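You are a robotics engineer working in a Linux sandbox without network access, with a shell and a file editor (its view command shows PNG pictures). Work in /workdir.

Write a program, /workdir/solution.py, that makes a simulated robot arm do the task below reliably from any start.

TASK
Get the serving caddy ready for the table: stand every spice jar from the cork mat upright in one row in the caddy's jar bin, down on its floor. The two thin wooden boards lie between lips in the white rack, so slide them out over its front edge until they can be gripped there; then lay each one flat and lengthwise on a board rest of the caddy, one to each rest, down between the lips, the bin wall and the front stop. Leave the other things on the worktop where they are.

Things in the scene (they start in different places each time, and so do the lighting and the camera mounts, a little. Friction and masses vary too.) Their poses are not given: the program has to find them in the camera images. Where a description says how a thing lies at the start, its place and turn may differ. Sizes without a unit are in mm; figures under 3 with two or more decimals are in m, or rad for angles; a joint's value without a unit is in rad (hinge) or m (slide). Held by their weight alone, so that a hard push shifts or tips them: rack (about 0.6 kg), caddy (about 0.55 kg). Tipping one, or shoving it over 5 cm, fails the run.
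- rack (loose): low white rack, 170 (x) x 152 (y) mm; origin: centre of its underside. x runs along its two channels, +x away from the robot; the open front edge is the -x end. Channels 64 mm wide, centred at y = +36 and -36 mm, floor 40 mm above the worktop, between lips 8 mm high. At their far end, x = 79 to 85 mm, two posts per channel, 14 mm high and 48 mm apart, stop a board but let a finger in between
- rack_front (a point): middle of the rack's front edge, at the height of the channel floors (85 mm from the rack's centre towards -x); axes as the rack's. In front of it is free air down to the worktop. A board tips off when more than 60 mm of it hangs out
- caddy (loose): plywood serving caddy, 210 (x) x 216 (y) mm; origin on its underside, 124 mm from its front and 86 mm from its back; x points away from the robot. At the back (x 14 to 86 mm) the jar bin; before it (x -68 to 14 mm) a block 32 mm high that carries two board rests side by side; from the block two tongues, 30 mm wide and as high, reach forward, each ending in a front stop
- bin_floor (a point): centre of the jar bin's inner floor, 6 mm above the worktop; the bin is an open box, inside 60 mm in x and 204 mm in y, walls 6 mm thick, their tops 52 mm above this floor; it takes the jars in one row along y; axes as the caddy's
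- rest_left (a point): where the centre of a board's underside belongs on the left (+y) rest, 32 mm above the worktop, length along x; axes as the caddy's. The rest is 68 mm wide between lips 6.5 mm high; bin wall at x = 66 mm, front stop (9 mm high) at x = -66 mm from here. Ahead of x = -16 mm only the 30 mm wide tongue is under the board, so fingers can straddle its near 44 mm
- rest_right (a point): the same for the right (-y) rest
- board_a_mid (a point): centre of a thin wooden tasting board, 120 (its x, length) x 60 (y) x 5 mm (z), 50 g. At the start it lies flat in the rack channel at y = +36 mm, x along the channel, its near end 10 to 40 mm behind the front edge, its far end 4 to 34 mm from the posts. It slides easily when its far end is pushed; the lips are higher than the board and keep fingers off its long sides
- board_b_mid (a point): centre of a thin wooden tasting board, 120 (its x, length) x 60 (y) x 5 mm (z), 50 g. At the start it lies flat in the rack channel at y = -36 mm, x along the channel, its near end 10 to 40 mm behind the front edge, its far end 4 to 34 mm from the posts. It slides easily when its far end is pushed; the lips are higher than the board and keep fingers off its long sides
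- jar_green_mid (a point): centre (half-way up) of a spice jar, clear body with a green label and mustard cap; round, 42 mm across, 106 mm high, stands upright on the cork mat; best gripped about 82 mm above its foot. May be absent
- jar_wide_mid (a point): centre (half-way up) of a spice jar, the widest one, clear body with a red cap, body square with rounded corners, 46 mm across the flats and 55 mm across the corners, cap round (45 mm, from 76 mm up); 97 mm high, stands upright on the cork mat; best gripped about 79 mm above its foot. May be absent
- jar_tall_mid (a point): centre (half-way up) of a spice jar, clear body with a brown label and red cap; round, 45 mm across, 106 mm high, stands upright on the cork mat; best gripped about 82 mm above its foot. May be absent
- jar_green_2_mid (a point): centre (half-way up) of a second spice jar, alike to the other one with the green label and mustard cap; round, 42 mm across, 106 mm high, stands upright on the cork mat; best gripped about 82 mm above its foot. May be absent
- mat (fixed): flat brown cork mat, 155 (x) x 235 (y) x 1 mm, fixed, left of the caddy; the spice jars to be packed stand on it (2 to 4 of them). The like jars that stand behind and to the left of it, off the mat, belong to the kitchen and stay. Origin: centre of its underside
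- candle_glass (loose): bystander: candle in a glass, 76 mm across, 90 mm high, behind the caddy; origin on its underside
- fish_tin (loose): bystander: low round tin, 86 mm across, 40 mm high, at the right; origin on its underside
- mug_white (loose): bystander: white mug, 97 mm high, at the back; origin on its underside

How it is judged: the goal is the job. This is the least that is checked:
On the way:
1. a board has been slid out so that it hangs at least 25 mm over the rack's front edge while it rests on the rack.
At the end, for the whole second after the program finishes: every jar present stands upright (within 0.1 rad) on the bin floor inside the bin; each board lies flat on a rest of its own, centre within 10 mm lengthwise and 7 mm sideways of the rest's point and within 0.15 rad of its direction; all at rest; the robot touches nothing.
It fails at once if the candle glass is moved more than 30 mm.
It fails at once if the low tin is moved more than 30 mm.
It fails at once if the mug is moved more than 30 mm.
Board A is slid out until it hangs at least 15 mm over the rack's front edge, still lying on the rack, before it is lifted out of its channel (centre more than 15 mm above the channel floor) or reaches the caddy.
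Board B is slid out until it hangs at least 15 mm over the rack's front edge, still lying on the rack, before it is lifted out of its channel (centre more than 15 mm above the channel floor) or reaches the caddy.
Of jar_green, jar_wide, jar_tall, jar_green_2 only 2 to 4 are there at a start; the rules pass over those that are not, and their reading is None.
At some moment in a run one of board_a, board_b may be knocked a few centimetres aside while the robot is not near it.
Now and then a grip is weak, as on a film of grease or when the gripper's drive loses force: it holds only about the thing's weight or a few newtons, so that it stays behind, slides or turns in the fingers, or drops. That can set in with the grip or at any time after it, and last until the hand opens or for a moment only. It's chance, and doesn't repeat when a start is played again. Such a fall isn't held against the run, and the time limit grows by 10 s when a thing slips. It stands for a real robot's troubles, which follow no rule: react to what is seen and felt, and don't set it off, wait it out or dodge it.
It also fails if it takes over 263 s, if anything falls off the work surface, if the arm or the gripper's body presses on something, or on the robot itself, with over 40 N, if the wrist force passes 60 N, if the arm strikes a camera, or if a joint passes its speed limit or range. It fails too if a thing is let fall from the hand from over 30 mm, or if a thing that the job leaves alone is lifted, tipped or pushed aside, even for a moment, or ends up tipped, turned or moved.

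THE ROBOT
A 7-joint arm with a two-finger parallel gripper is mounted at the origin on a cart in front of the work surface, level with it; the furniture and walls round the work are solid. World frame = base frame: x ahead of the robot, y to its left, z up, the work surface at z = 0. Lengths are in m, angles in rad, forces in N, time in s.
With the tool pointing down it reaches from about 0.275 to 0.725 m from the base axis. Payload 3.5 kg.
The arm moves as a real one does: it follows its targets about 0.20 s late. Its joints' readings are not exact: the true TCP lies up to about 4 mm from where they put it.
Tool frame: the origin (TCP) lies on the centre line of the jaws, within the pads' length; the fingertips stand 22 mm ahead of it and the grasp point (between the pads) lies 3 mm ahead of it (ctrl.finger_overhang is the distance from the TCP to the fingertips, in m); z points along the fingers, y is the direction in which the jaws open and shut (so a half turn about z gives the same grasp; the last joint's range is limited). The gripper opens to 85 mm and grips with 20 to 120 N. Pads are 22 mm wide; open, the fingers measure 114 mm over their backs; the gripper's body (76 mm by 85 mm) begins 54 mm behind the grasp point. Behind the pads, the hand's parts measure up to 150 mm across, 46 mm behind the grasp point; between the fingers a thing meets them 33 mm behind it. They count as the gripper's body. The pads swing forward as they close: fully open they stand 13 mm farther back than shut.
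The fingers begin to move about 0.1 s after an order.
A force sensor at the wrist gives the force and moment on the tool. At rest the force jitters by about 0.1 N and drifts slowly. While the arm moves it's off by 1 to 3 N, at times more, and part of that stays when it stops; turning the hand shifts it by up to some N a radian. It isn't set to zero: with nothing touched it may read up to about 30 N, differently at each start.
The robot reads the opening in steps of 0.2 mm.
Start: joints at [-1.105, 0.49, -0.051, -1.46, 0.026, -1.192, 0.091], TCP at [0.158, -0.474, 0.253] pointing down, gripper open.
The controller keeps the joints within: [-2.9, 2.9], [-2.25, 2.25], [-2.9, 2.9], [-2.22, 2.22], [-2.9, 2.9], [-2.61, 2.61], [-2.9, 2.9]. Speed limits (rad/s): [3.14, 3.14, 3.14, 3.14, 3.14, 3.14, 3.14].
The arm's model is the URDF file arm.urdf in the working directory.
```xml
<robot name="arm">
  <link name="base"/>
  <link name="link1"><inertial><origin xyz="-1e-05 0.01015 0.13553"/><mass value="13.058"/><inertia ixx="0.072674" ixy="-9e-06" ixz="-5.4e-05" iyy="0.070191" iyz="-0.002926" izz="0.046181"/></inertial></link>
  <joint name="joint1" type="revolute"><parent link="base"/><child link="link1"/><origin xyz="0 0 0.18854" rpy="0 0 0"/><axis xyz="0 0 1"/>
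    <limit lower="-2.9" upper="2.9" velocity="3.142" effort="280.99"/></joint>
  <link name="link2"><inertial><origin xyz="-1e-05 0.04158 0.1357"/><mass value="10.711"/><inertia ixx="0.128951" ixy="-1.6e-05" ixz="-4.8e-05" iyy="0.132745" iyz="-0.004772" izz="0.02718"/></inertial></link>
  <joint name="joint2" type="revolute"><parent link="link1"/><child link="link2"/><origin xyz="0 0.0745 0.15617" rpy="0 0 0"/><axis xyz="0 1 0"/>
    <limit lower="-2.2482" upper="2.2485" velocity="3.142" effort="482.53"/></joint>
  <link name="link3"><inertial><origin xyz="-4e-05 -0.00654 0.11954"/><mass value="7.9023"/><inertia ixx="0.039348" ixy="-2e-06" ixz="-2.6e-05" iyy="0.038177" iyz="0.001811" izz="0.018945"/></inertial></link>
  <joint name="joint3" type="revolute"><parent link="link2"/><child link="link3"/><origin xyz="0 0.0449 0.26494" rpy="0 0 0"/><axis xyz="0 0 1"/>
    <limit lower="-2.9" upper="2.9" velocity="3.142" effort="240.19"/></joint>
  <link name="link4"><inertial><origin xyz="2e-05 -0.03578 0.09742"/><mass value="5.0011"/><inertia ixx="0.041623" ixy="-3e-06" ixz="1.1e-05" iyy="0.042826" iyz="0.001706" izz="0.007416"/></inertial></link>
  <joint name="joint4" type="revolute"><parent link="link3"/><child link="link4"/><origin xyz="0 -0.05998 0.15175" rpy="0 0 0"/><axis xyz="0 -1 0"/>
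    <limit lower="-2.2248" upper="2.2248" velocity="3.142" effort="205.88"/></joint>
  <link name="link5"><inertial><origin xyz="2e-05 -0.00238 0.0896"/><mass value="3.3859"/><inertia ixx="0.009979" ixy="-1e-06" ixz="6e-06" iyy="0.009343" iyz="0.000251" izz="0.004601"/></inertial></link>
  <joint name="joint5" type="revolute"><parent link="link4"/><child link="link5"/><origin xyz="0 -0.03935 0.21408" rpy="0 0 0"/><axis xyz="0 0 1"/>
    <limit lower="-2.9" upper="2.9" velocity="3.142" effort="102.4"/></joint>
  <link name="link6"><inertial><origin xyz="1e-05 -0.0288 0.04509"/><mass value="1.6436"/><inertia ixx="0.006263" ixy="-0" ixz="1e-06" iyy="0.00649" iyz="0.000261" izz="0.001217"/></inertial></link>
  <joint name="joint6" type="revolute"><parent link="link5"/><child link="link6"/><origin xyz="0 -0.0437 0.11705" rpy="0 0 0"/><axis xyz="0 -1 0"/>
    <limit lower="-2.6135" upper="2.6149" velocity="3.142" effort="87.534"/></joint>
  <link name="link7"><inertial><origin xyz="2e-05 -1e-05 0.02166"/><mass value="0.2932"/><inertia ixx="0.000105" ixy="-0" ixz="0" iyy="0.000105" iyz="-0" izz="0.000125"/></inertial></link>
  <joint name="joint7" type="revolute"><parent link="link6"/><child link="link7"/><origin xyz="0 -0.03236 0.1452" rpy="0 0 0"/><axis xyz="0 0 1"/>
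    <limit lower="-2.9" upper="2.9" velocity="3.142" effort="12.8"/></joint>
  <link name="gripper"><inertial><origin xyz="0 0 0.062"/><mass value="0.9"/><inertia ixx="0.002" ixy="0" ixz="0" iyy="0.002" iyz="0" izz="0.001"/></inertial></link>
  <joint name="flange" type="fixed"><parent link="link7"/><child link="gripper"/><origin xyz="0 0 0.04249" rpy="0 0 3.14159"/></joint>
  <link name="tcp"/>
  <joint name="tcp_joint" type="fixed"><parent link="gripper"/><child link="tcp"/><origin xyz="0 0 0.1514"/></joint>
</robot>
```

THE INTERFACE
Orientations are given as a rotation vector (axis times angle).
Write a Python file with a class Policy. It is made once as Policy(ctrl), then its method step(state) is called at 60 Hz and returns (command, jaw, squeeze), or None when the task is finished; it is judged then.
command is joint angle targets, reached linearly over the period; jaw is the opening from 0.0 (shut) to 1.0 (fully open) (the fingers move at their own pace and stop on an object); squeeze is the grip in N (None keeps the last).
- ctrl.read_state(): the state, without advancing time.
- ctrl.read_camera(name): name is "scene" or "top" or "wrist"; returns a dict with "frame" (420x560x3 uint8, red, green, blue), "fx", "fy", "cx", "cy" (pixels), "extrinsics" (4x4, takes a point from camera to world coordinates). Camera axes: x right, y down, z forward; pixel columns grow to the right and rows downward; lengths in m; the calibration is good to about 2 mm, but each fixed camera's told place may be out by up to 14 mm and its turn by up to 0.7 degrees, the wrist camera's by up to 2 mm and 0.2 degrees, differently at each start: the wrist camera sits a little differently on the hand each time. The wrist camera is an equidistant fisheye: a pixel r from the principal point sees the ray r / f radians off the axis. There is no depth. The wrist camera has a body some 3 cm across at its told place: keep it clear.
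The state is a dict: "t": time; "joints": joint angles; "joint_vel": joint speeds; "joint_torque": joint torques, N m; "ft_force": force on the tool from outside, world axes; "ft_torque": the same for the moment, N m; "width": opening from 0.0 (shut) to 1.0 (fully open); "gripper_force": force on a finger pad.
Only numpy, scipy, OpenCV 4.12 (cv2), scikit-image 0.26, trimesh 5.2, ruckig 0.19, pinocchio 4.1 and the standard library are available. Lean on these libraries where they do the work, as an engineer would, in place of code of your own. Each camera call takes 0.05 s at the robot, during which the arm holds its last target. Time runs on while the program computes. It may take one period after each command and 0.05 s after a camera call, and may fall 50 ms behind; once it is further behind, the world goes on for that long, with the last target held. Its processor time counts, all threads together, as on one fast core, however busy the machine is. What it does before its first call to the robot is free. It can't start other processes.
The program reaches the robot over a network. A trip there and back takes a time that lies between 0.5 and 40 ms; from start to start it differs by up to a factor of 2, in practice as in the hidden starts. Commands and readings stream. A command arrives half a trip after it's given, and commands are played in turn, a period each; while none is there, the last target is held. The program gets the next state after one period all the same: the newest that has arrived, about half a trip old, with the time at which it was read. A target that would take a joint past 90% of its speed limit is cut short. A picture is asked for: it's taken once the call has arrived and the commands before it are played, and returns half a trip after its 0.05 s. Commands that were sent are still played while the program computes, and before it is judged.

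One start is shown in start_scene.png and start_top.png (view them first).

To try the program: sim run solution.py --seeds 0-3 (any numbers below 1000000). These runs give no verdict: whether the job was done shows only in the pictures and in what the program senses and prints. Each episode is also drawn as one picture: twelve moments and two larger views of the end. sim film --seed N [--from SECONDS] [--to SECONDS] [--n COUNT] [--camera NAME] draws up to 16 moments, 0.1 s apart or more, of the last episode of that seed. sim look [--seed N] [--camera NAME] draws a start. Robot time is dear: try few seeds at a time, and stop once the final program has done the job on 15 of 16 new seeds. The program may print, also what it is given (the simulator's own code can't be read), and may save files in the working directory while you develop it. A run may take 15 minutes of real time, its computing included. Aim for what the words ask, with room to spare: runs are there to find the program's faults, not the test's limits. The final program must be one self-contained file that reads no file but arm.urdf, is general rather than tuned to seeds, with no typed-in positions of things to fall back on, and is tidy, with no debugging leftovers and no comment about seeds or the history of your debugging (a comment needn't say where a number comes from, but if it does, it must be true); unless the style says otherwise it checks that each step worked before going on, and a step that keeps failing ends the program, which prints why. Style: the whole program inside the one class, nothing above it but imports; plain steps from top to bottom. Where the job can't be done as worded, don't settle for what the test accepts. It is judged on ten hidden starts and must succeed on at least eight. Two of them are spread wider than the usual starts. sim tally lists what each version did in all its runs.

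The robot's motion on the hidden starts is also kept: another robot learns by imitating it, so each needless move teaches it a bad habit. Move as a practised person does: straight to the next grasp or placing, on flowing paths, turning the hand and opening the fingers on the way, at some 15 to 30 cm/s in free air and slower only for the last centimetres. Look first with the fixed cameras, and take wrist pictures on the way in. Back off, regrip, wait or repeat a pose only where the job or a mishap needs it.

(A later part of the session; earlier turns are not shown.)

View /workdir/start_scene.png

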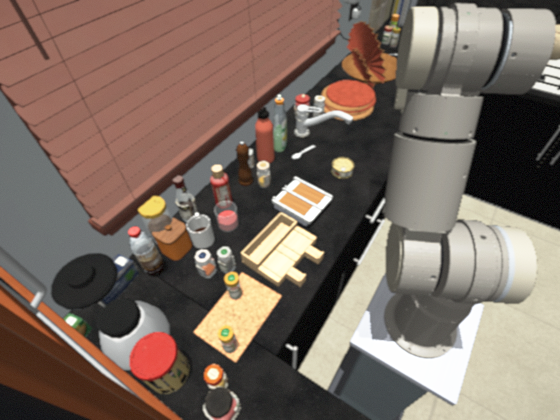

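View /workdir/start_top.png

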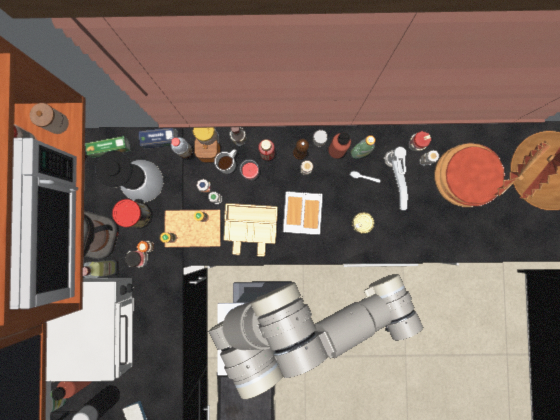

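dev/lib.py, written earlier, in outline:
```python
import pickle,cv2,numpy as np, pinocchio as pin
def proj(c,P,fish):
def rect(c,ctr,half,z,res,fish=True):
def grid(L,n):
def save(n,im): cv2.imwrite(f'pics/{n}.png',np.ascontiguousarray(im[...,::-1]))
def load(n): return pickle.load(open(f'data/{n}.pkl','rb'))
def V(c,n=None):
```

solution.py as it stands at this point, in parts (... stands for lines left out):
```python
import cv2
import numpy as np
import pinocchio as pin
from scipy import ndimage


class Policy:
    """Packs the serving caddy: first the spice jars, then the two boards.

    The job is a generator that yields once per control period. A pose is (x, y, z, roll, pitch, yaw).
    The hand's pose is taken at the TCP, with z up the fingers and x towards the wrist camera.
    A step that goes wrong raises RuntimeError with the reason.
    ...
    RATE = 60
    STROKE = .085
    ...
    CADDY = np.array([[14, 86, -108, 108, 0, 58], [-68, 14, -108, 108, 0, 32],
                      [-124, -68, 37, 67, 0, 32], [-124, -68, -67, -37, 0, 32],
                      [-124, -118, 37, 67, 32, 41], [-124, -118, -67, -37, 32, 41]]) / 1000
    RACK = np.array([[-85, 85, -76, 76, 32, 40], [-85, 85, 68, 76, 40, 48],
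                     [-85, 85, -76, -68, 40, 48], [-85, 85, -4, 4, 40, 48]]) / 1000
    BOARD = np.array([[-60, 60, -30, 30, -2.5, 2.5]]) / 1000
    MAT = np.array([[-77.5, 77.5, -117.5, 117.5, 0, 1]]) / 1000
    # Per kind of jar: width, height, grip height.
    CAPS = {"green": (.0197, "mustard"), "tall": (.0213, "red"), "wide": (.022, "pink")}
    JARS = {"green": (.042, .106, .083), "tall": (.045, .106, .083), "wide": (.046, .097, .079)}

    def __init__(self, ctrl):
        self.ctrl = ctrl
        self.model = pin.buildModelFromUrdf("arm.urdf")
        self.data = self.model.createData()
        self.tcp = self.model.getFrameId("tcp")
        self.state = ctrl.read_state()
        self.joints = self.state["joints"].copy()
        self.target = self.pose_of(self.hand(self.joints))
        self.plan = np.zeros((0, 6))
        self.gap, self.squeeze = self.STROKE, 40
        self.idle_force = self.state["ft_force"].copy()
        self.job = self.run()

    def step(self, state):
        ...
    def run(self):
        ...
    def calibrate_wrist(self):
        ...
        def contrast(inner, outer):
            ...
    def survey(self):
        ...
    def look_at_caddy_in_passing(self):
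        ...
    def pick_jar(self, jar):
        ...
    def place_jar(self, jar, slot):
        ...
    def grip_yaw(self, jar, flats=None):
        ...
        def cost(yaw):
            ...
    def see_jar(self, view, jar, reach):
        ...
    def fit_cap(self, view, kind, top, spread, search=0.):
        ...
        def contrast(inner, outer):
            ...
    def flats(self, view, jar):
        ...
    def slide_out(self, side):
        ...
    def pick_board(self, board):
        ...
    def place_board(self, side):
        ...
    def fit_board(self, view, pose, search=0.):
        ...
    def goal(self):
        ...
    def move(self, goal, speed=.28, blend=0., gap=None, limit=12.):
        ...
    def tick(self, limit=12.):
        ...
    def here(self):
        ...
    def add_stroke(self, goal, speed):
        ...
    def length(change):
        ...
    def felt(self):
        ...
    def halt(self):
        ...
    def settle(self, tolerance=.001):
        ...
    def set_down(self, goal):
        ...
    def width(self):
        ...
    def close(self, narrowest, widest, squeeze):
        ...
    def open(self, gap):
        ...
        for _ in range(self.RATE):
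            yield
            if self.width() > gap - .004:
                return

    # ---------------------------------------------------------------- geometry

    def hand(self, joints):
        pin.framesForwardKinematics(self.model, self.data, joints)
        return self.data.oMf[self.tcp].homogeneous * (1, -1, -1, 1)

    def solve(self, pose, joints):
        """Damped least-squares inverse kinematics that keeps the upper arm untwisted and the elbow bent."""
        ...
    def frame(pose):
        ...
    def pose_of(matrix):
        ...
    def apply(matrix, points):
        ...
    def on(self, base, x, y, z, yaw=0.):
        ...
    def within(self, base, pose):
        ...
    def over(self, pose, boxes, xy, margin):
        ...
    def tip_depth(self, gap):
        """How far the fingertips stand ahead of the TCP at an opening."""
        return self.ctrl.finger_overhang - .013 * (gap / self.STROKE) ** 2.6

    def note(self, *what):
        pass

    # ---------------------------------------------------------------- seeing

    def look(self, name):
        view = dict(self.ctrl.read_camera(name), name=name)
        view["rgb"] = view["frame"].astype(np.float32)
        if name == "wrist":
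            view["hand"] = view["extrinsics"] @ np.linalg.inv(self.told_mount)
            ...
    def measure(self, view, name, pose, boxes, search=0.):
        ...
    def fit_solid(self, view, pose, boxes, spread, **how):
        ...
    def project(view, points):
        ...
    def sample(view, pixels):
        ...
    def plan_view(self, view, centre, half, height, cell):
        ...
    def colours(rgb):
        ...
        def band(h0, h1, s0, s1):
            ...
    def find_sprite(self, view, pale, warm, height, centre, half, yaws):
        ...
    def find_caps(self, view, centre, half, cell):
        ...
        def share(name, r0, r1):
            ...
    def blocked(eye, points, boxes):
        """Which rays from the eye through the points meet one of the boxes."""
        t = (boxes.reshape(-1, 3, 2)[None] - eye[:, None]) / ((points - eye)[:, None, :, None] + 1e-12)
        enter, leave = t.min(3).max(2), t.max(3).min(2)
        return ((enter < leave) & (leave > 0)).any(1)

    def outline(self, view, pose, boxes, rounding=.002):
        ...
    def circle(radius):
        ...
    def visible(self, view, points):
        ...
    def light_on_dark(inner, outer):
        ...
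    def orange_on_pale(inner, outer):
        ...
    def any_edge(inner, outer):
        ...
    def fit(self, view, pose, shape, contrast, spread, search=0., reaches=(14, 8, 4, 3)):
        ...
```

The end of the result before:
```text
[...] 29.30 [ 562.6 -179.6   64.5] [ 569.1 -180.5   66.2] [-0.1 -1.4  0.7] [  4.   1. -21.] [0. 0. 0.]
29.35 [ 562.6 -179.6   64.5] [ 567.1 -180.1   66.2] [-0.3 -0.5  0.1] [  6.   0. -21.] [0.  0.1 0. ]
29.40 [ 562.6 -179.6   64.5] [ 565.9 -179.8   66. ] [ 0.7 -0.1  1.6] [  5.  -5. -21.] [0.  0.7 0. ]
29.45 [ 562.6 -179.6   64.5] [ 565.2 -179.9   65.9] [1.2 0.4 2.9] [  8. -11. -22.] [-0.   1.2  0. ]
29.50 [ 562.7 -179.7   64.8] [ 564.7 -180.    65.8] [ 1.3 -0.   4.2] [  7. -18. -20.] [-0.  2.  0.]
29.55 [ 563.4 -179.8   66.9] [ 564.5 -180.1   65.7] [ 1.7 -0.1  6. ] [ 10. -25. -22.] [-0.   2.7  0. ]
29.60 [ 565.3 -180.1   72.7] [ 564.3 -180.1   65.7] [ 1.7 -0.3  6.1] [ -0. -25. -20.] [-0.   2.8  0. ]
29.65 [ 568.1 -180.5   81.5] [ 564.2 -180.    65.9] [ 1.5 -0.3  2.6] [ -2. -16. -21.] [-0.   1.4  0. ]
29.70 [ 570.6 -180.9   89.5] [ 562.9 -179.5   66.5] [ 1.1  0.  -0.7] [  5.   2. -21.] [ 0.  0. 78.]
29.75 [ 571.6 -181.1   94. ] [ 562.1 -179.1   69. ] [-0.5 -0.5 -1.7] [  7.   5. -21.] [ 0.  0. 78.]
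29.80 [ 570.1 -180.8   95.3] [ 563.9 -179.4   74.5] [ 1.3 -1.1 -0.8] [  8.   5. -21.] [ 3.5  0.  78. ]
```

```bash
cd /workdir; cp solution.py dev/draft1.py; cat > dev/see.txt <<'E'
    # ------------------------------------------------------------------ pictures

    def look(self, name):
        """Takes a picture, with what is known of that camera's placing error taken out."""
        view = dict(self.ctrl.read_camera(name), name=name)
        view["rgb"] = view["frame"].astype(np.float32)
        if name == "wrist":
            view["hand"] = view["extrinsics"] @ np.linalg.inv(self.told_mount)
            view["extrinsics"], view["gap"] = view["hand"] @ self.mount, self.width()
        else:
            view["extrinsics"] = self.frame(self.top_shift) @ view["extrinsics"]
        return view

    @staticmethod
    def project(view, points):
        p = (points - view["extrinsics"][:3, 3]) @ view["extrinsics"][:3, :3]
        if view["name"] == "wrist":
            off_axis = np.hypot(p[..., 0], p[..., 1]) + 1e-12
            scale = np.arctan2(off_axis, p[..., 2]) / off_axis
        else:
            scale = 1 / p[..., 2]
        return p[..., :2] * scale[..., None] * (view["fx"], view["fy"]) + (view["cx"], view["cy"])

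    def sample(self, view, points):
        """The colours seen at a two-dimensional array of world points."""
        return cv2.remap(view["rgb"], self.project(view, points).astype(np.float32), None, cv2.INTER_LINEAR)

    def plan_view(self, view, centre, half, height, cell):
        """The picture redrawn on a level plane: its colour classes, and the world x, y of each cell."""
        steps = [c + cell * np.arange(-round(h / cell), round(h / cell) + 1) for c, h in zip(centre, half)]
        grid = np.stack(np.meshgrid(*steps, [height], indexing="ij"), -1)[:, :, 0]
        return self.colours(self.sample(view, grid)), grid[..., :2]

    def colours(self, rgb):
        """Returns a function that marks the pixels belonging to any of the named colour classes."""
        hsv = cv2.cvtColor(rgb / 255, cv2.COLOR_RGB2HSV)
        hsv[..., 0] -= 360 * (hsv[..., 0] > 300)
        return lambda *names: np.float32(np.any([cv2.inRange(hsv, *self.COLOURS[name]) for name in names], 0))

    def find_sprite(self, view, pale, warm, height, yaws):
        """Best match on the worktop of a thing made of pale and of warm-coloured boxes: (score, pose)."""
        cell = .004
        colour, grid = self.plan_view(view, *self.REACH, height, cell)
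        seen = 2 * np.dstack([colour("bright"), colour("warm")]) - 1
        n = round((np.abs(np.vstack([*pale, *warm])[:, :4]).max() + .03) / cell)
        flat = cell * np.mgrid[-n:n + 1, -n:n + 1].transpose(1, 2, 0)
        sprite = np.zeros((2 * n + 1, 2 * n + 1, 3), np.float32)
        for layer, boxes in enumerate(([*pale, *warm], warm)):
            for box in boxes:
                inside = np.minimum(flat - box[0:4:2], box[1:4:2] - flat) / cell + .5
                sprite[..., layer] = np.maximum(sprite[..., layer], np.clip(inside, 0, 1).prod(-1))
        sprite[..., 2] = cv2.dilate(sprite[..., 0], np.ones((7, 7)))
        matches = []
        for yaw in yaws:
            drawn = cv2.warpAffine(sprite, cv2.getRotationMatrix2D((n, n), np.degrees(yaw), 1), sprite.shape[:2])
            score = cv2.matchTemplate(seen, 2 * drawn[..., :2] - drawn[..., 2:], cv2.TM_CCORR)
            i, j = np.unravel_index(score.argmax(), score.shape)
            matches.append((score[i, j] / (2 * drawn[..., 2].sum()), np.r_[grid[i + n, j + n], 0, 0, 0, yaw]))
        return max(matches, key=lambda match: match[0])

    def find_caps(self, view, centre, half, floor=0.):
        """Upright jars by the colours of their caps: a list of (kind, xy), the clearest first."""
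        cell, n = .002, 16
        colour, grid = self.plan_view(view, centre, half, floor + .103, cell)
        radius = cell * np.hypot(*np.mgrid[-n:n + 1, -n:n + 1])

        def share(name, inner, outer):
            ring = np.float32((radius >= inner) & (radius <= outer))
            return cv2.filter2D(colour(name), -1, ring / ring.sum(), borderType=cv2.BORDER_CONSTANT)

        label = share("green", 0, .009)
        scores = {"green": share("mustard", .014, .019) * np.minimum(1, 1.6 * label),
                  "wide": share("pink", .014, .021) * np.minimum(1, 3 * label),
                  "tall": share("red", .014, .021) * (1 - share("red", .026, .030)) * (1 - share("grey", 0, .009))
                  * np.minimum(1, 10 * share("cork", 0, .012))}
        peaks = [(score[i, j], kind, grid[i, j]) for kind, score in scores.items()
                 for i, j in np.argwhere((score == ndimage.maximum_filter(score, n)) & (score > .55))]
        caps = []
        for _, kind, xy in sorted(peaks, key=lambda peak: -peak[0]):
            if all(np.linalg.norm(xy - other) > .035 for _, other in caps):
                caps.append((kind, xy))
        return caps

    # ------------------------------------------------------------------ outline fitting

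    def fit(self, view, guesses, shape, contrast, spread, screens=(), reaches=(9, 5, 3)):
        """Takes the best of the guessed poses and moves it until the shape's outline lies on edges in the picture.

        shape(pose) gives outline points, each with its tangent and outward direction, in the thing's frame.
        spread is how far each pose coordinate is expected to be off; reaches are search distances in pixels.
        Returns the pose and the share of the visible outline that the picture confirms."""
        guesses = np.atleast_2d(guesses)
        start = pose = self.best_guess(view, guesses, shape, contrast, screens) if len(guesses) > 1 else guesses[0]
        stiffness = np.diag(1 / (np.array(spread) + 1e-7) ** 2)
        for reach in reaches:
            edges = shape(pose) @ self.frame(pose)[:3, :3].T
            edges = edges[self.visible(view, edges[:, 0] + pose[:3], screens)]
            if len(edges) < 12:
                return start, 0.
            points = edges[:, 0] + pose[:3]
            across = self.pixel_across(view, points, edges)
            steps = np.arange(-reach - 2.5, reach + 3, .5)
            strip = self.sample(view, points[:, None] + steps[:, None] * across[:, None])
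            strength = contrast(strip[:, :-10], strip[:, 10:], edges)
            found = strength.max(1) > .45
            window = (strength * np.exp(-.3 * (steps[5:-5] / reach) ** 2)).argmax(1)[:, None] + np.arange(10)
            slope = np.take_along_axis((np.diff(strip, axis=1) ** 2).sum(2), window, 1) ** 2 + 1e-9
            miss = np.average(steps[window] + .25, axis=1, weights=slope)
            turn = np.cross(edges[:, 0], across) @ pin.rpy.computeRpyJacobian(pose[3:], pin.WORLD)
            jacobian = np.c_[across, turn] / (across ** 2).sum(1, keepdims=True)
            left = miss
            for tolerance in reach / np.arange(1, 5):
                weight = found / (1 + (left / tolerance) ** 2) ** 2 / 4
                change = np.linalg.solve(jacobian.T * weight @ jacobian + stiffness,
                                         jacobian.T @ (weight * miss) + stiffness @ (start - pose))
                left = miss - jacobian @ change
            pose = pose + change
        self.dbg = (points + miss[:, None] * across, found, left)
        return pose, np.mean(found & (np.abs(left) < 1.5))

    def best_guess(self, view, guesses, shape, contrast, screens):
        middle = guesses[len(guesses) // 2]
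        edges = shape(middle)
        seen = self.visible(view, self.apply(self.frame(middle), edges[:, 0]), screens)
        if not seen.any():
            return middle
        edges = edges[seen][::seen.sum() // 70 + 1]
        edges = edges @ Rotation.from_euler("xyz", guesses[:, 3:]).as_matrix().transpose(0, 2, 1)[:, None]
        points = edges[:, :, 0] + guesses[:, None, :3]
        across = 4 * self.pixel_across(view, points, edges)
        strength = contrast(self.sample(view, points - across), self.sample(view, points + across), edges[0])
        return guesses[strength.mean(1).argmax()]

    @staticmethod
    def around(pose, **offsets):
        """All combinations of offsets from a pose, each given as coordinate=(largest, step)."""
        ranges = [offsets.get(name, (0, 1)) for name in ("x", "y", "z", "roll", "pitch", "yaw")]
        steps = [step * np.arange(-round(most / step), round(most / step) + 1) for most, step in ranges]
        return pose + np.stack(np.meshgrid(*steps, indexing="ij"), -1).reshape(-1, 6)

    @staticmethod
    def pixel_across(view, points, edges):
        """The world step that crosses each outline point outwards by one pixel."""
        ray = points - view["extrinsics"][:3, 3]
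        normal = np.cross(edges[..., 1, :], ray)
        scale = np.linalg.norm(ray, axis=-1) / view["fx"] / (np.linalg.norm(normal, axis=-1) + 1e-12)
        return normal * np.copysign(scale, (normal * edges[..., 2, :]).sum(-1))[..., None]

    def visible(self, view, points, screens):
        """Which points are in the picture and hidden neither by the hand nor by a (pose, boxes) screen."""
        pixels = self.project(view, points)
        seen = ((pixels > 6) & (pixels < (553, 413))).all(1)
        if "hand" in view:
            side, tip = view["gap"] / 2, -self.tip_depth(view["gap"])
            half = np.array([[-.013, .013, side - .001, side + .012, tip - .002, tip + .04],
                             [-.02, .02, side + .002, .08, tip + .03, .08], [-.04, .039, 0, .08, .076, .1]])
            hand = np.vstack([half, half[:, [0, 1, 3, 2, 4, 5]] * (1, 1, -1, -1, 1, 1)])
            screens = [*screens, (self.pose_of(view["hand"]), hand)]
        for pose, boxes in screens:
            back = np.linalg.inv(self.frame(pose))
            seen &= ~self.blocked(self.apply(back, view["extrinsics"][:3, 3]), self.apply(back, points), boxes)
        return seen

    @staticmethod
    def blocked(eye, points, boxes):
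        """Which rays from the eye through the points meet one of the boxes."""
        hits = (boxes.reshape(-1, 3, 2) - eye[:, None]) / ((points - eye)[:, None, :, None] + 1e-12)
        enter, leave = hits.min(3).max(2), hits.max(3).min(2)
        return ((enter < leave) & (leave > 0)).any(1)

    def eye(self, view, pose):
        """The camera's place in the frame of a pose."""
        return self.apply(np.linalg.inv(self.frame(pose)), view["extrinsics"][:3, 3])

    def box_outline(self, eye, boxes, rounding):
        edges = []
        for box in boxes.reshape(-1, 3, 2):
            facing = np.c_[eye < box[:, 0], eye > box[:, 1]]
            for (a, b, c), i, j in product(((0, 1, 2), (1, 2, 0), (2, 0, 1)), (0, 1), (0, 1)):
                along = np.arange(box[a, 0] + .004, box[a, 1] - .003, .003)
                if facing[b, i] != facing[c, j] and len(along):
                    corner, point, normal = np.zeros((3, 3))
                    corner[[b, c]], point[[b, c]] = (2 * i - 1, 2 * j - 1), (box[b, i], box[c, j])
                    normal[[b, c]] = corner[[b, c]] * np.abs(eye - point)[[c, b]]
                    normal /= np.linalg.norm(normal)
                    line = point + rounding * (normal - corner) + np.outer(along, np.eye(3)[a])
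                    edges.append(np.stack(np.broadcast_arrays(line, np.eye(3)[a], normal), 1))
        edges = np.vstack(edges)
        return edges[~self.blocked(eye, edges[:, 0] + .003 * edges[:, 2], boxes)]

    @staticmethod
    def circle(radius, height=0.):
        angle = np.linspace(0, 2 * np.pi, 72, endpoint=False)
        outward = np.c_[np.cos(angle), np.sin(angle), 0 * angle]
        return np.stack([radius * outward + (0, 0, height), np.cross((0, 0, 1), outward), outward], 1)

    @staticmethod
    def any_edge(inner, outer, _=None):
        return np.minimum(1.5, np.linalg.norm(inner - outer, axis=-1) / (.13 * (inner + outer).max(-1) + 12))

    def fit_solid(self, view, guesses, boxes, spread, **how):
        """Fits the caddy or the rack: light against the dark worktop."""
        def contrast(inner, outer, _):
            inner, outer = inner[..., 0], outer[..., 0]
            return np.clip((inner - outer) / (.35 * (inner + outer + 10)), 0, 1) * 90 / (50 + outer)

        return self.fit(view, guesses, lambda pose: self.box_outline(self.eye(view, pose), boxes, .002),
                        contrast, spread, **how)

    def fit_board(self, view, guesses, spread, **how):
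        """Fits a board: redder than anything round it, in light and in shade."""
        def contrast(inner, outer, _):
            inner, outer = ((rgb[..., 0] - rgb[..., 1]) / (rgb[..., 0] + 25) for rgb in (inner, outer))
            return np.clip((inner - outer) / .12, 0, 1.5) * (inner > .12)

        return self.fit(view, guesses, lambda pose: self.box_outline(self.eye(view, pose), self.BOARD, .0005),
                        contrast, spread, **how)

    def fit_jar(self, view, guesses, jar, spread):
        """Fits a jar, posed at its foot, by its cap's top rim and the near side of the cap's lower rim."""
        top = self.circle(jar["cap_radius"], jar["height"])
        low = self.circle(jar["skirt_radius"], jar["skirt"])

        def shape(pose):
            return np.vstack([top, low[low[:, 2] @ self.eye(view, pose) > .04]])

        def contrast(inner, outer, _):
            return self.any_edge(inner, outer) * self.colours(inner)(*jar["cap_colours"])

        return self.fit(view, guesses, shape, contrast, spread, reaches=(6, 3, 2))
E
python - <<'E'
s=open('/workdir/dev/draft1.py').read()
geo=s[s.index('    def hand(self, joints)'):s.index('    # ---------------------------------------------------------------- seeing')]
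head=s[:s.index('    def __init__')].replace('from scipy import ndimage','from scipy import ndimage\nfrom scipy.spatial.transform import Rotation\nfrom itertools import product')
head+='''    REACH=((.52, 0), (.33, .66))
    COLOURS = {"mustard": ((30, .48, .15), (64, 1, 2)), "red": ((-12, .45, .12), (17, 1, 2)),
               "pink": ((-8, .14, .2), (23, .5, 2)), "green": ((70, .15, .15), (170, 1, 2)),
               "cork": ((20, .3, .2), (50, .65, 2)), "warm": ((15, .36, .2), (50, 1, 2)),
               "grey": ((-60, 0, .2), (300, .3, 2)), "bright": ((-60, 0, .42), (300, 1, 2))}
'''
open('/workdir/dev/vis2.py','w').write(head+geo+open('/workdir/dev/see.txt').read())
E
cat > dev/t6.py <<'E'
from lib import *
from vis2 import Policy
import re,time
p=Policy.__new__(Policy);p.ctrl=type('c',(),{'finger_overhang':.022})
J={'green':dict(height=.106,cap_radius=.0197,skirt=.09,skirt_radius=.0205,cap_colours=('mustard',)),'tall':dict(height=.106,cap_radius=.0213,skirt=.09,skirt_radius=.022,cap_colours=('red',)),'wide':dict(height=.097,cap_radius=.022,skirt=.077,skirt_radius=.0225,cap_colours=('red','pink'))}
items=[]
for s in (1,2,3,4,5,6,7):
    P,L,N=load(f'r{s}');L=np.array(L)
    for l in N:
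        m=re.search(r'#(\d+) cap (\w+)',l)
        if m and int(m[1])%4==2:
            i=int(m[1]);v=V(P[i]);g=L[np.searchsorted(L[:,0],P[i]['t']+1.1),7:9]
            c=[xy for k,xy in p.find_caps(v,g,(.05,.05)) if k==m[2]]
            if not c: print('none',s,i);continue
            items.append((s,i,m[2],v,c[0],g,P))
def ev(k,j):
    o=[]
    for s,i,kk,v,c,g,P in items:
        if kk==k:
            q,sh=p.fit_jar(v,p.around(np.r_[c,0,0,0,0],x=(.008,.002),y=(.008,.002)),j,[.01,.01,.002,0,0,0]);o.append(np.where(p.dbg[1],np.minimum(abs(p.dbg[2]),1.5),1.5).mean())
    return round(float(np.mean(o)),3)
for k in J:
    print(k,[(z,ev(k,{**J[k],'skirt':J[k]['skirt']+z/1000})) for z in range(-8,7)])
E
python dev/t6.py
```

```text
green [(-8, 0.725), (-7, 0.671), (-6, 0.598), (-5, 0.523), (-4, 0.469), (-3, 0.475), (-2, 0.538), (-1, 0.627), (0, 0.707), (1, 0.741), (2, 0.758), (3, 0.764), (4, 0.781), (5, 0.782), (6, 0.786)]
tall [(-8, 0.516), (-7, 0.442), (-6, 0.381), (-5, 0.343), (-4, 0.349), (-3, 0.413), (-2, 0.506), (-1, 0.589), (0, 0.629), (1, 0.641), (2, 0.649), (3, 0.651), (4, 0.652), (5, 0.702), (6, 0.697)]
wide [(-8, 0.75), (-7, 0.739), (-6, 0.715), (-5, 0.675), (-4, 0.597), (-3, 0.521), (-2, 0.451), (-1, 0.421), (0, 0.449), (1, 0.525), (2, 0.609), (3, 0.682), (4, 0.72), (5, 0.737), (6, 0.751)]
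```

```bash
cd /workdir; python - <<'E'
s=open('dev/t6.py').read()
s=s[:s.index('for k in J:')]+'''
J['green']['skirt']=.0864;J['tall']['skirt']=.0854;J['wide']['skirt']=.076
for k in J:
  for key in ('cap_radius','skirt_radius'): print(k,key,[(z,ev(k,{**J[k],key:J[k][key]+z/1000})) for z in (-.8,-.4,0,.4,.8)])
out=[]
for s,i,k,v,c,g,P in items:
    t=time.process_time()
    q,sh=p.fit_jar(v,p.around(np.r_[c,0,0,0,0],x=(.008,.002),y=(.008,.002)),J[k],[.01,.01,.002,0,0,0])
    print(s,i,k,((q[:2]-g)*1000).round(1),round(q[2]*1000,1),round(sh,2),round(time.process_time()-t,3),end=' | ')
    for n in (1,2):
        if i+n>=len(P): continue
        w=V(P[i+n]);h=p.pose_of(w['hand']);H=w['hand'];w['extrinsics']=np.linalg.inv(H)@w['extrinsics'];w['hand']=np.eye(4)
        d=.082 if k=='wide' else .086
        G=p.around(np.array([0,0,-d-.014,0,0,0]),z=(.02,.002),x=(.004,.002),pitch=(.12,.04));G[:,0]-=d*np.sin(G[:,4])
        q,sh=p.fit_jar(w,G,J[k],[.01,.002,.01,0,.1,0]);print((q[:3]*1000+(0,0,d*1000)).round(1),round(np.degrees(q[4]),1),round(sh,2),end=' | ')
        if n==2 and s in (2,4,7,6): out.append(draw(w,p.dbg)[440:,400:860])
    print()
save('a',grid(out,4))
'''
open('dev/t6.py','w').write(s)
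E
python dev/t6.py
```

View /workdir/pics/a.png

```text
green cap_radius [(-0.8, 1.029), (-0.4, 0.824), (0, 0.468), (0.4, 0.409), (0.8, 0.603)]
green skirt_radius [(-0.8, 0.684), (-0.4, 0.524), (0, 0.468), (0.4, 0.53), (0.8, 0.65)]
tall cap_radius [(-0.8, 1.016), (-0.4, 0.623), (0, 0.339), (0.4, 0.372), (0.8, 0.606)]
tall skirt_radius [(-0.8, 0.59), (-0.4, 0.422), (0, 0.339), (0.4, 0.39), (0.8, 0.511)]
wide cap_radius [(-0.8, 0.972), (-0.4, 0.677), (0, 0.421), (0.4, 0.469), (0.8, 0.664)]
wide skirt_radius [(-0.8, 0.663), (-0.4, 0.487), (0, 0.421), (0.4, 0.497), (0.8, 0.639)]
1 2 wide [-0.4  0.2] 0.6 0.88 0.01 | [ 0.4  0.3 -1.4] 0.1 1.0 | [0.5 0.4 0.9] 0.6 1.0 | 
1 6 green [-0.4 -0.2] 0.6 0.72 0.01 | [-0.6  0.2 -1.2] 0.2 0.95 | [-1.   0.1 -1. ] 0.5 0.95 | 
1 10 tall [-0.3 -0.4] 1.0 0.99 0.01 | [-1.1  0.1  0.2] 0.8 1.0 | [-0.6  0.1 -0.3] 0.5 0.97 | 
1 14 green [-0.2 -0.2] 1.6 0.94 0.011 | [-1.   0.4 -2.3] 0.1 0.95 | [-0.5  0.6  2.4] 1.0 1.0 | 
2 2 tall [-0.4 -0.2] 1.4 0.99 0.009 | [ -1.7   0.1 -12.7] 1.0 1.0 | [ -1.9   0.1 -12.8] 1.0 1.0 | 
3 2 tall [-0.2 -0.5] 1.3 0.91 0.011 | [ 0.4  0.3 -2.3] -0.4 1.0 | [ 0.7  0.2 -2.2] -0.6 1.0 | 
3 6 green [-0.8 -0.7] 1.5 0.81 0.01 | [ 0.4  0.4 -0.6] 0.1 0.89 | [ 1.1  0.3 -1.3] -0.5 0.92 | 
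3 10 wide [-0.3  0.3] 1.3 0.98 0.011 | [-1.   0.3 -2. ] 0.1 1.0 | [-0.3  0.3 -0.6] 0.1 1.0 | 
3 14 green [-0.1 -0.8] 1.9 0.91 0.011 | [ 0.1  0.3 -1. ] 0.1 0.95 | [ 0.2  0.3 -1.1] 0.0 0.92 | 
4 2 tall [-0.3 -0.2] 1.0 0.98 0.011 | [ 0.8  0.4 -3.8] -1.1 0.98 | [ 2.3  0.3 -5.8] -1.7 1.0 | 
4 6 green [-0.3 -0.3] 1.1 0.93 0.01 | [  0.2   0.5 -36.2] 0.5 0.97 | [  6.3   0.  -34. ] -6.9 0.0 | 
4 10 green [-0.4 -0.4] 1.6 0.99 0.011 | [ 0.5  0.4 -3.8] -1.0 1.0 | [ 0.7  0.4 -3.5] -1.0 1.0 | 
5 2 tall [-0.3 -0.1] 1.1 0.95 0.012 | [ -0.2  -0.4 -11.7] -2.6 0.91 | [  1.   -0.3 -10.1] -2.8 1.0 | 
5 6 green [-0.3 -0.2] 1.4 0.98 0.01 | [ 0.2  0.1 -0.4] -0.1 1.0 | [-0.1  0.1 -0.6] -0.0 1.0 | 
5 10 green [-0.4 -0.1] 1.6 1.0 0.01 | [ 0.6 -0.1 -9.8] -2.9 0.95 | [-0.5  0.1 -6.7] -1.4 1.0 | 
6 2 green [-0.3 -0.5] 1.1 0.85 0.011 | [ 0.9  0.2 -1.1] -0.4 1.0 | [ 0.8  0.2 -1.3] -0.5 1.0 | 
6 6 tall [-0.3 -0.4] 1.4 0.98 0.01 | [-0.5  0.3 -2.6] -0.2 1.0 | [-0.5  0.4 -2.4] -0.1 1.0 | 
6 10 wide [-0.1  0.3] 0.6 0.8 0.011 | [ 0.7  0.2 -1.2] -0.3 1.0 | [-0.2  0.2 -0.8] 0.3 1.0 | 
6 14 green [-0.3 -0.5] 2.0 0.96 0.012 | [ 1.   0.4 -2.6] -0.9 1.0 | [ 1.4  0.4 -2.6] -1.2 1.0 | 
7 2 green [-1.3  6. ] 1.1 0.86 0.005 | [-5.6  0.5  0.4] 0.1 0.95 | [-5.4  0.4 -0.2] -0.2 0.95 | 
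7 6 tall [-0.2 -0.4] 1.6 0.94 0.009 | [-0.3  0.1 -2.8] -0.4 0.95 | [-1.   0.2 -3. ] 0.0 0.87 |
```

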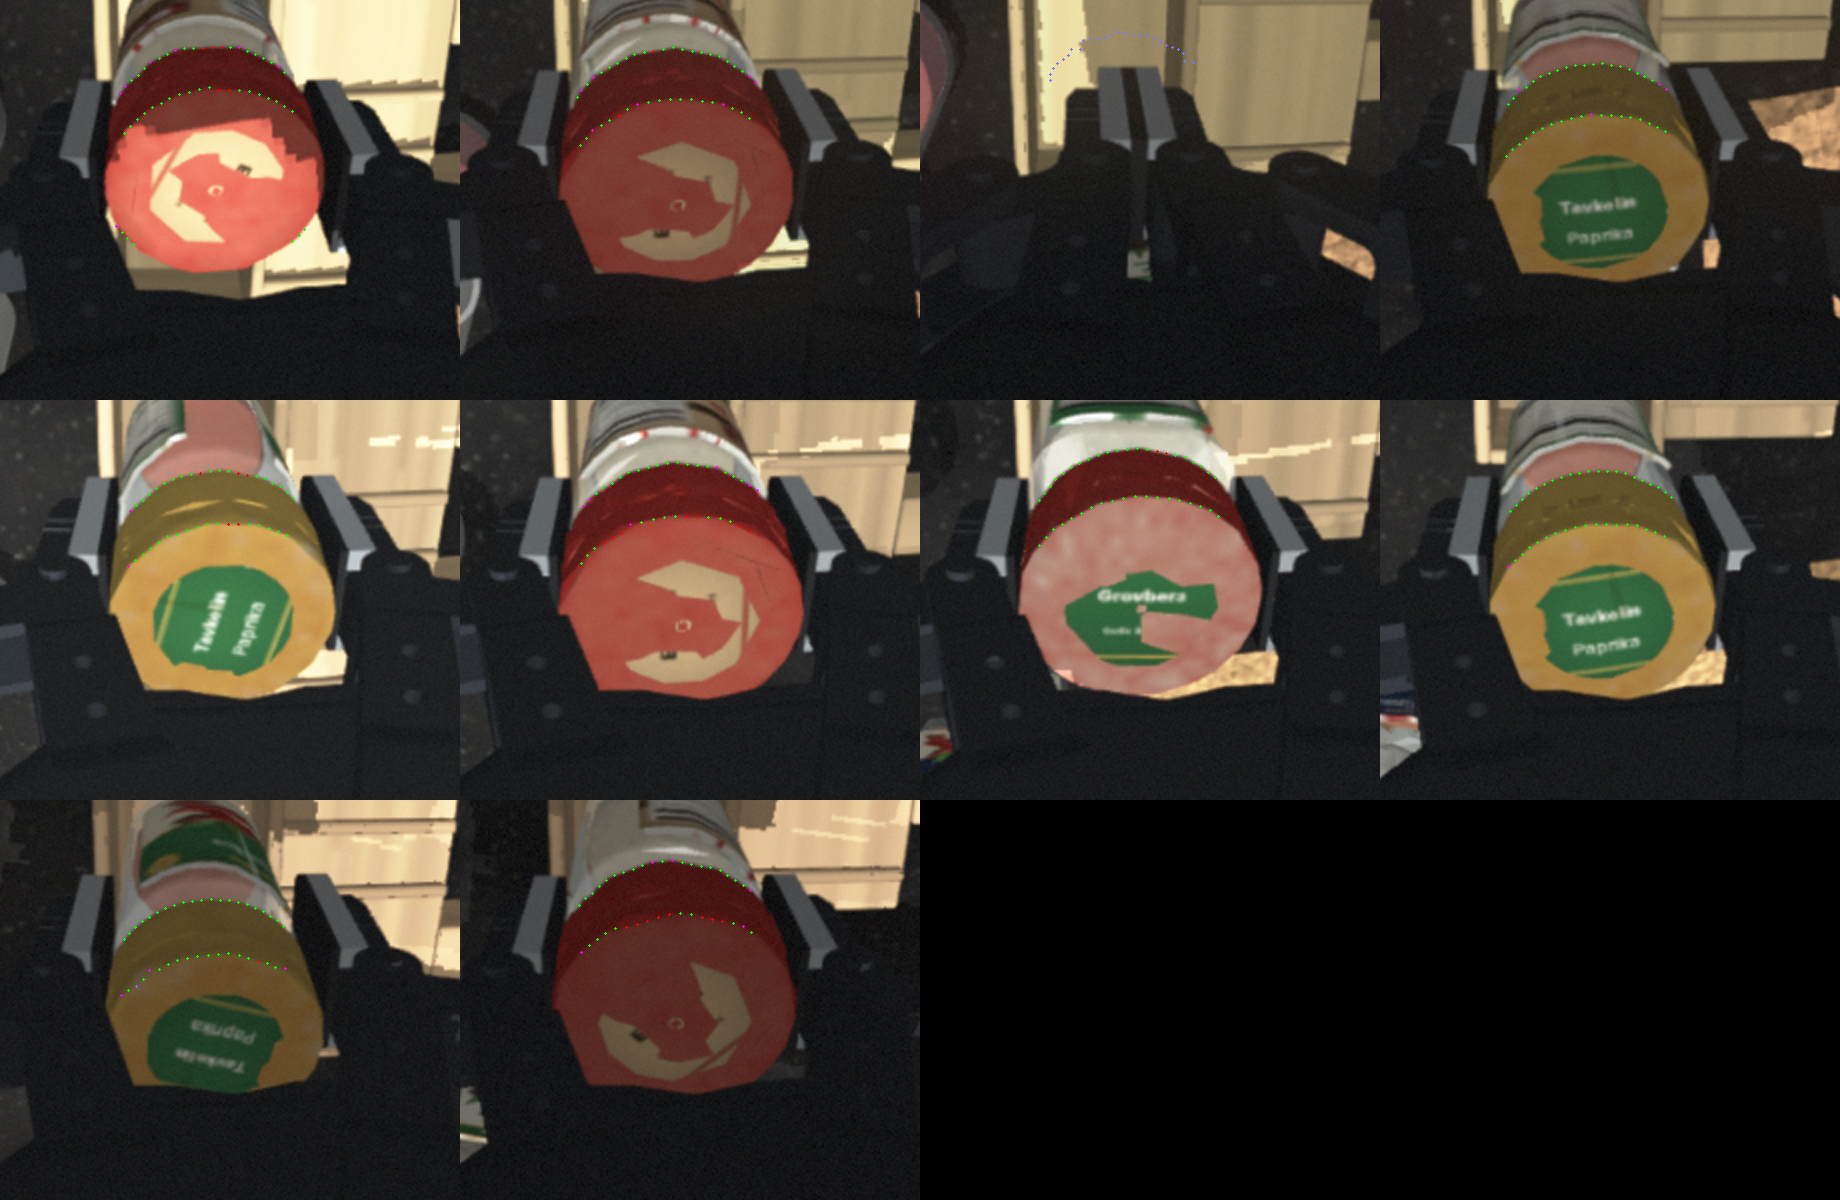

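```bash
cd /workdir; python - <<'E'
for f in ('dev/see.txt','dev/vis2.py'):
    s=open(f).read()
    s=s.replace('''    def blocked(eye, points, boxes):
        """Which rays from the eye through the points meet one of the boxes."""''','''    def blocked(eye, points, boxes, beyond=1.):
        """Which rays from the eye meet one of the boxes within `beyond` times the distance to their points."""''')
    s=s.replace("((enter < leave) & (leave > 0))","((enter < leave) & (leave > 0) & (enter < beyond))").replace("edges[:, 2], boxes)]","edges[:, 2], boxes, np.inf)]")
    s=s.replace("[-.013, .013, side - .001, side + .012","[-.013, .013, side + .002, side + .012").replace("[-.04, .039, 0, .08, .076, .1]]","[-.04, .039, 0, .08, .076, .1],\n                             [-.02, .02, .012, .08, .045, .08]]")
    open(f,'w').write(s)
s=open('dev/t6.py').read()
s=s.replace("for k in J:\n  for key","J['green']['cap_radius']=.02;J['tall']['cap_radius']=.0215;J['wide']['cap_radius']=.0222\nfor k in []:\n  for key")
open('dev/t6.py','w').write(s)
E
python dev/t6.py
```

View /workdir/pics/a.png

```text
1 2 wide [-0.5  0.4] 0.1 0.88 0.013 | [ 1.2  0.3 -1.2] -0.4 0.98 | [ 1.8  0.3 -1.2] -0.8 0.98 | 
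1 6 green [-0.6  0.2] -0.0 0.74 0.01 | [ 0.8  0.2 -1.2] -0.6 0.91 | [ 1.4  0.1 -2.1] -1.1 0.95 | 
1 10 tall [-0.4 -0.1] 0.2 0.99 0.011 | [ 0.6  0.2 -0.3] -0.2 0.98 | [-0.1  0.2 -0.4] 0.1 0.96 | 
1 14 green [-0.3  0.2] 0.7 0.95 0.011 | [ 0.3  0.4 -1.1] -0.4 0.95 | [ 1.9  0.4 -1.4] -1.4 0.98 | 
2 2 tall [-0.4  0.1] 0.8 1.0 0.009 | [  0.8   0.1 -12.7] -0.5 0.97 | [ -1.    0.2 -13. ] 0.4 0.97 | 
3 2 tall [-0.2 -0.3] 0.8 0.93 0.01 | [2.2 0.4 0.1] -0.9 0.93 | [ 2.1  0.4 -0.4] -1.0 0.93 | 
3 6 green [-0.8 -0.5] 1.0 0.82 0.01 | [ 1.9  0.4 -0.5] -0.8 0.9 | [ 1.9  0.5 -0.4] -0.8 0.88 | 
3 10 wide [-0.5  0.4] 0.6 0.98 0.01 | [-0.4  0.3 -0.7] 0.0 1.0 | [ 0.   0.3 -0.6] -0.2 1.0 | 
3 14 green [-0.1 -0.5] 1.0 0.91 0.009 | [ 2.4  0.3 -0.7] -1.2 0.83 | [ 2.4  0.3 -0.7] -1.2 0.85 | 
4 2 tall [-0.3  0.1] 0.3 0.98 0.01 | [ 1.5  0.5 -0.3] -0.8 0.98 | [ 3.1  0.5 -3.4] -1.6 0.97 | 
4 6 green [-0.3  0.1] 0.2 0.93 0.011 | [  1.9   0.4 -37.3] -0.7 0.97 | [  6.3   0.  -34. ] -6.9 0.0 | 
4 10 green [-0.5  0.1] 0.5 1.0 0.009 | [ 1.7  0.3 -1.3] -1.1 0.98 | [ 2.2  0.3 -1.4] -1.4 0.97 | 
5 2 tall [-0.5  0.1] 0.3 0.95 0.01 | [-0.1  0.3 -0.6] -0.1 1.0 | [ 0.6  0.3 -0.9] -0.5 1.0 | 
5 6 green [-0.3  0.3] 0.4 0.98 0.009 | [ 1.5  0.1 -1.3] -1.2 0.98 | [ 1.7  0.1 -1.5] -1.3 0.98 | 
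5 10 green [-0.8  0.1] 0.5 1.0 0.009 | [-0.2  0.4 -1.5] -0.5 0.97 | [ 0.3  0.4 -1.6] -0.7 0.97 | 
6 2 green [-0.2 -0.1] 0.7 0.88 0.01 | [ 2.3  0.2 -0.7] -1.2 0.98 | [ 2.2  0.2 -0.9] -1.2 0.97 | 
6 6 tall [-0.3 -0.1] 0.8 0.98 0.01 | [0.3 0.6 0.6] 0.1 1.0 | [0.3 0.7 0.7] 0.1 1.0 | 
6 10 wide [-0.   0.5] 0.3 0.81 0.01 | [ 0.8  0.3 -0.6] -0.3 1.0 | [ 0.8  0.3 -0.5] -0.3 1.0 | 
6 14 green [-0.4  0. ] 0.9 0.94 0.01 | [ 1.9  0.4 -0.6] -1.0 0.97 | [ 2.3  0.4 -0.8] -1.3 0.98 | 
7 2 green [-1.3  6.2] 0.5 0.89 0.009 | [-4.4  0.5  1.8] -0.3 0.9 | [-4.5  0.6  1.5] -0.3 0.94 | 
7 6 tall [-0.4 -0.3] 0.9 0.97 0.01 | [ 1.1  0.4 -0.1] -0.6 0.91 | [ 0.7  0.5 -0.2] -0.3 0.91 |
```

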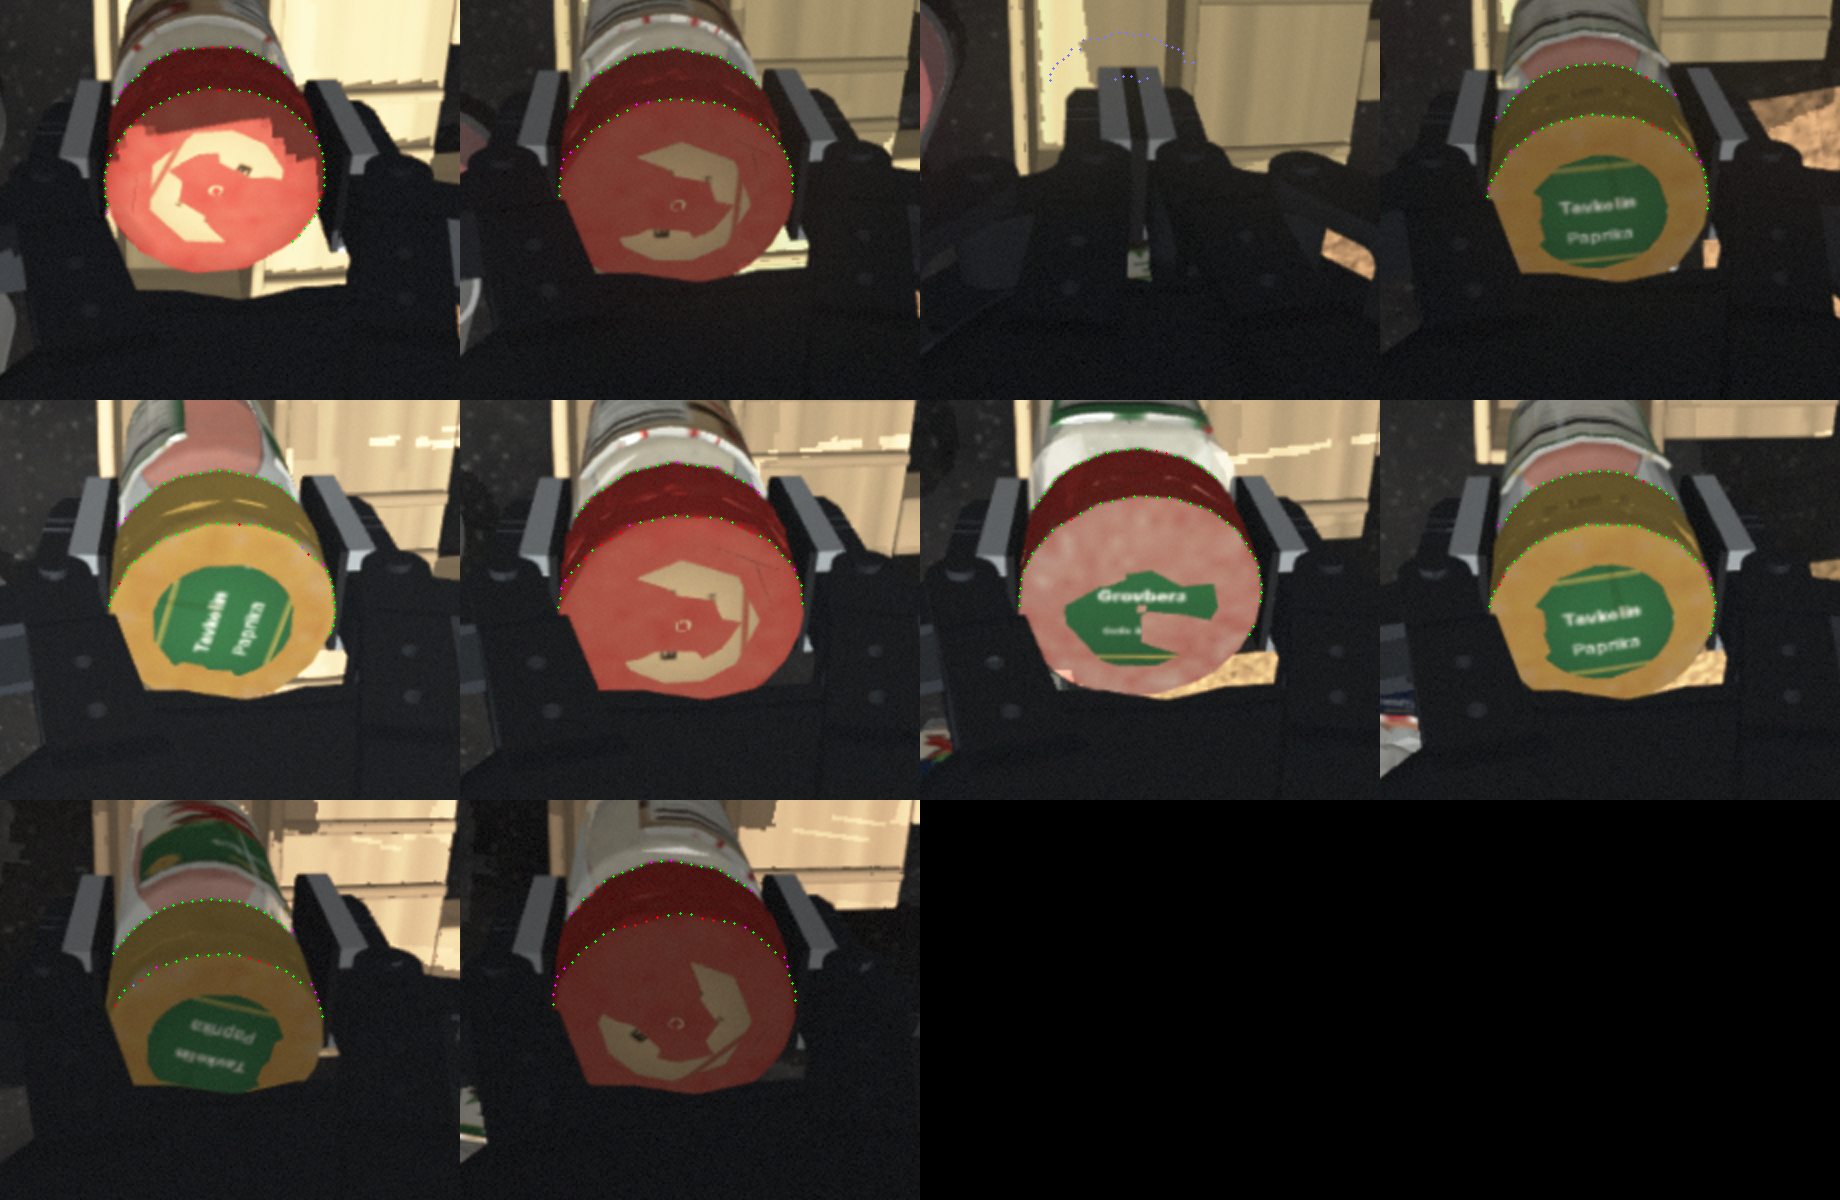

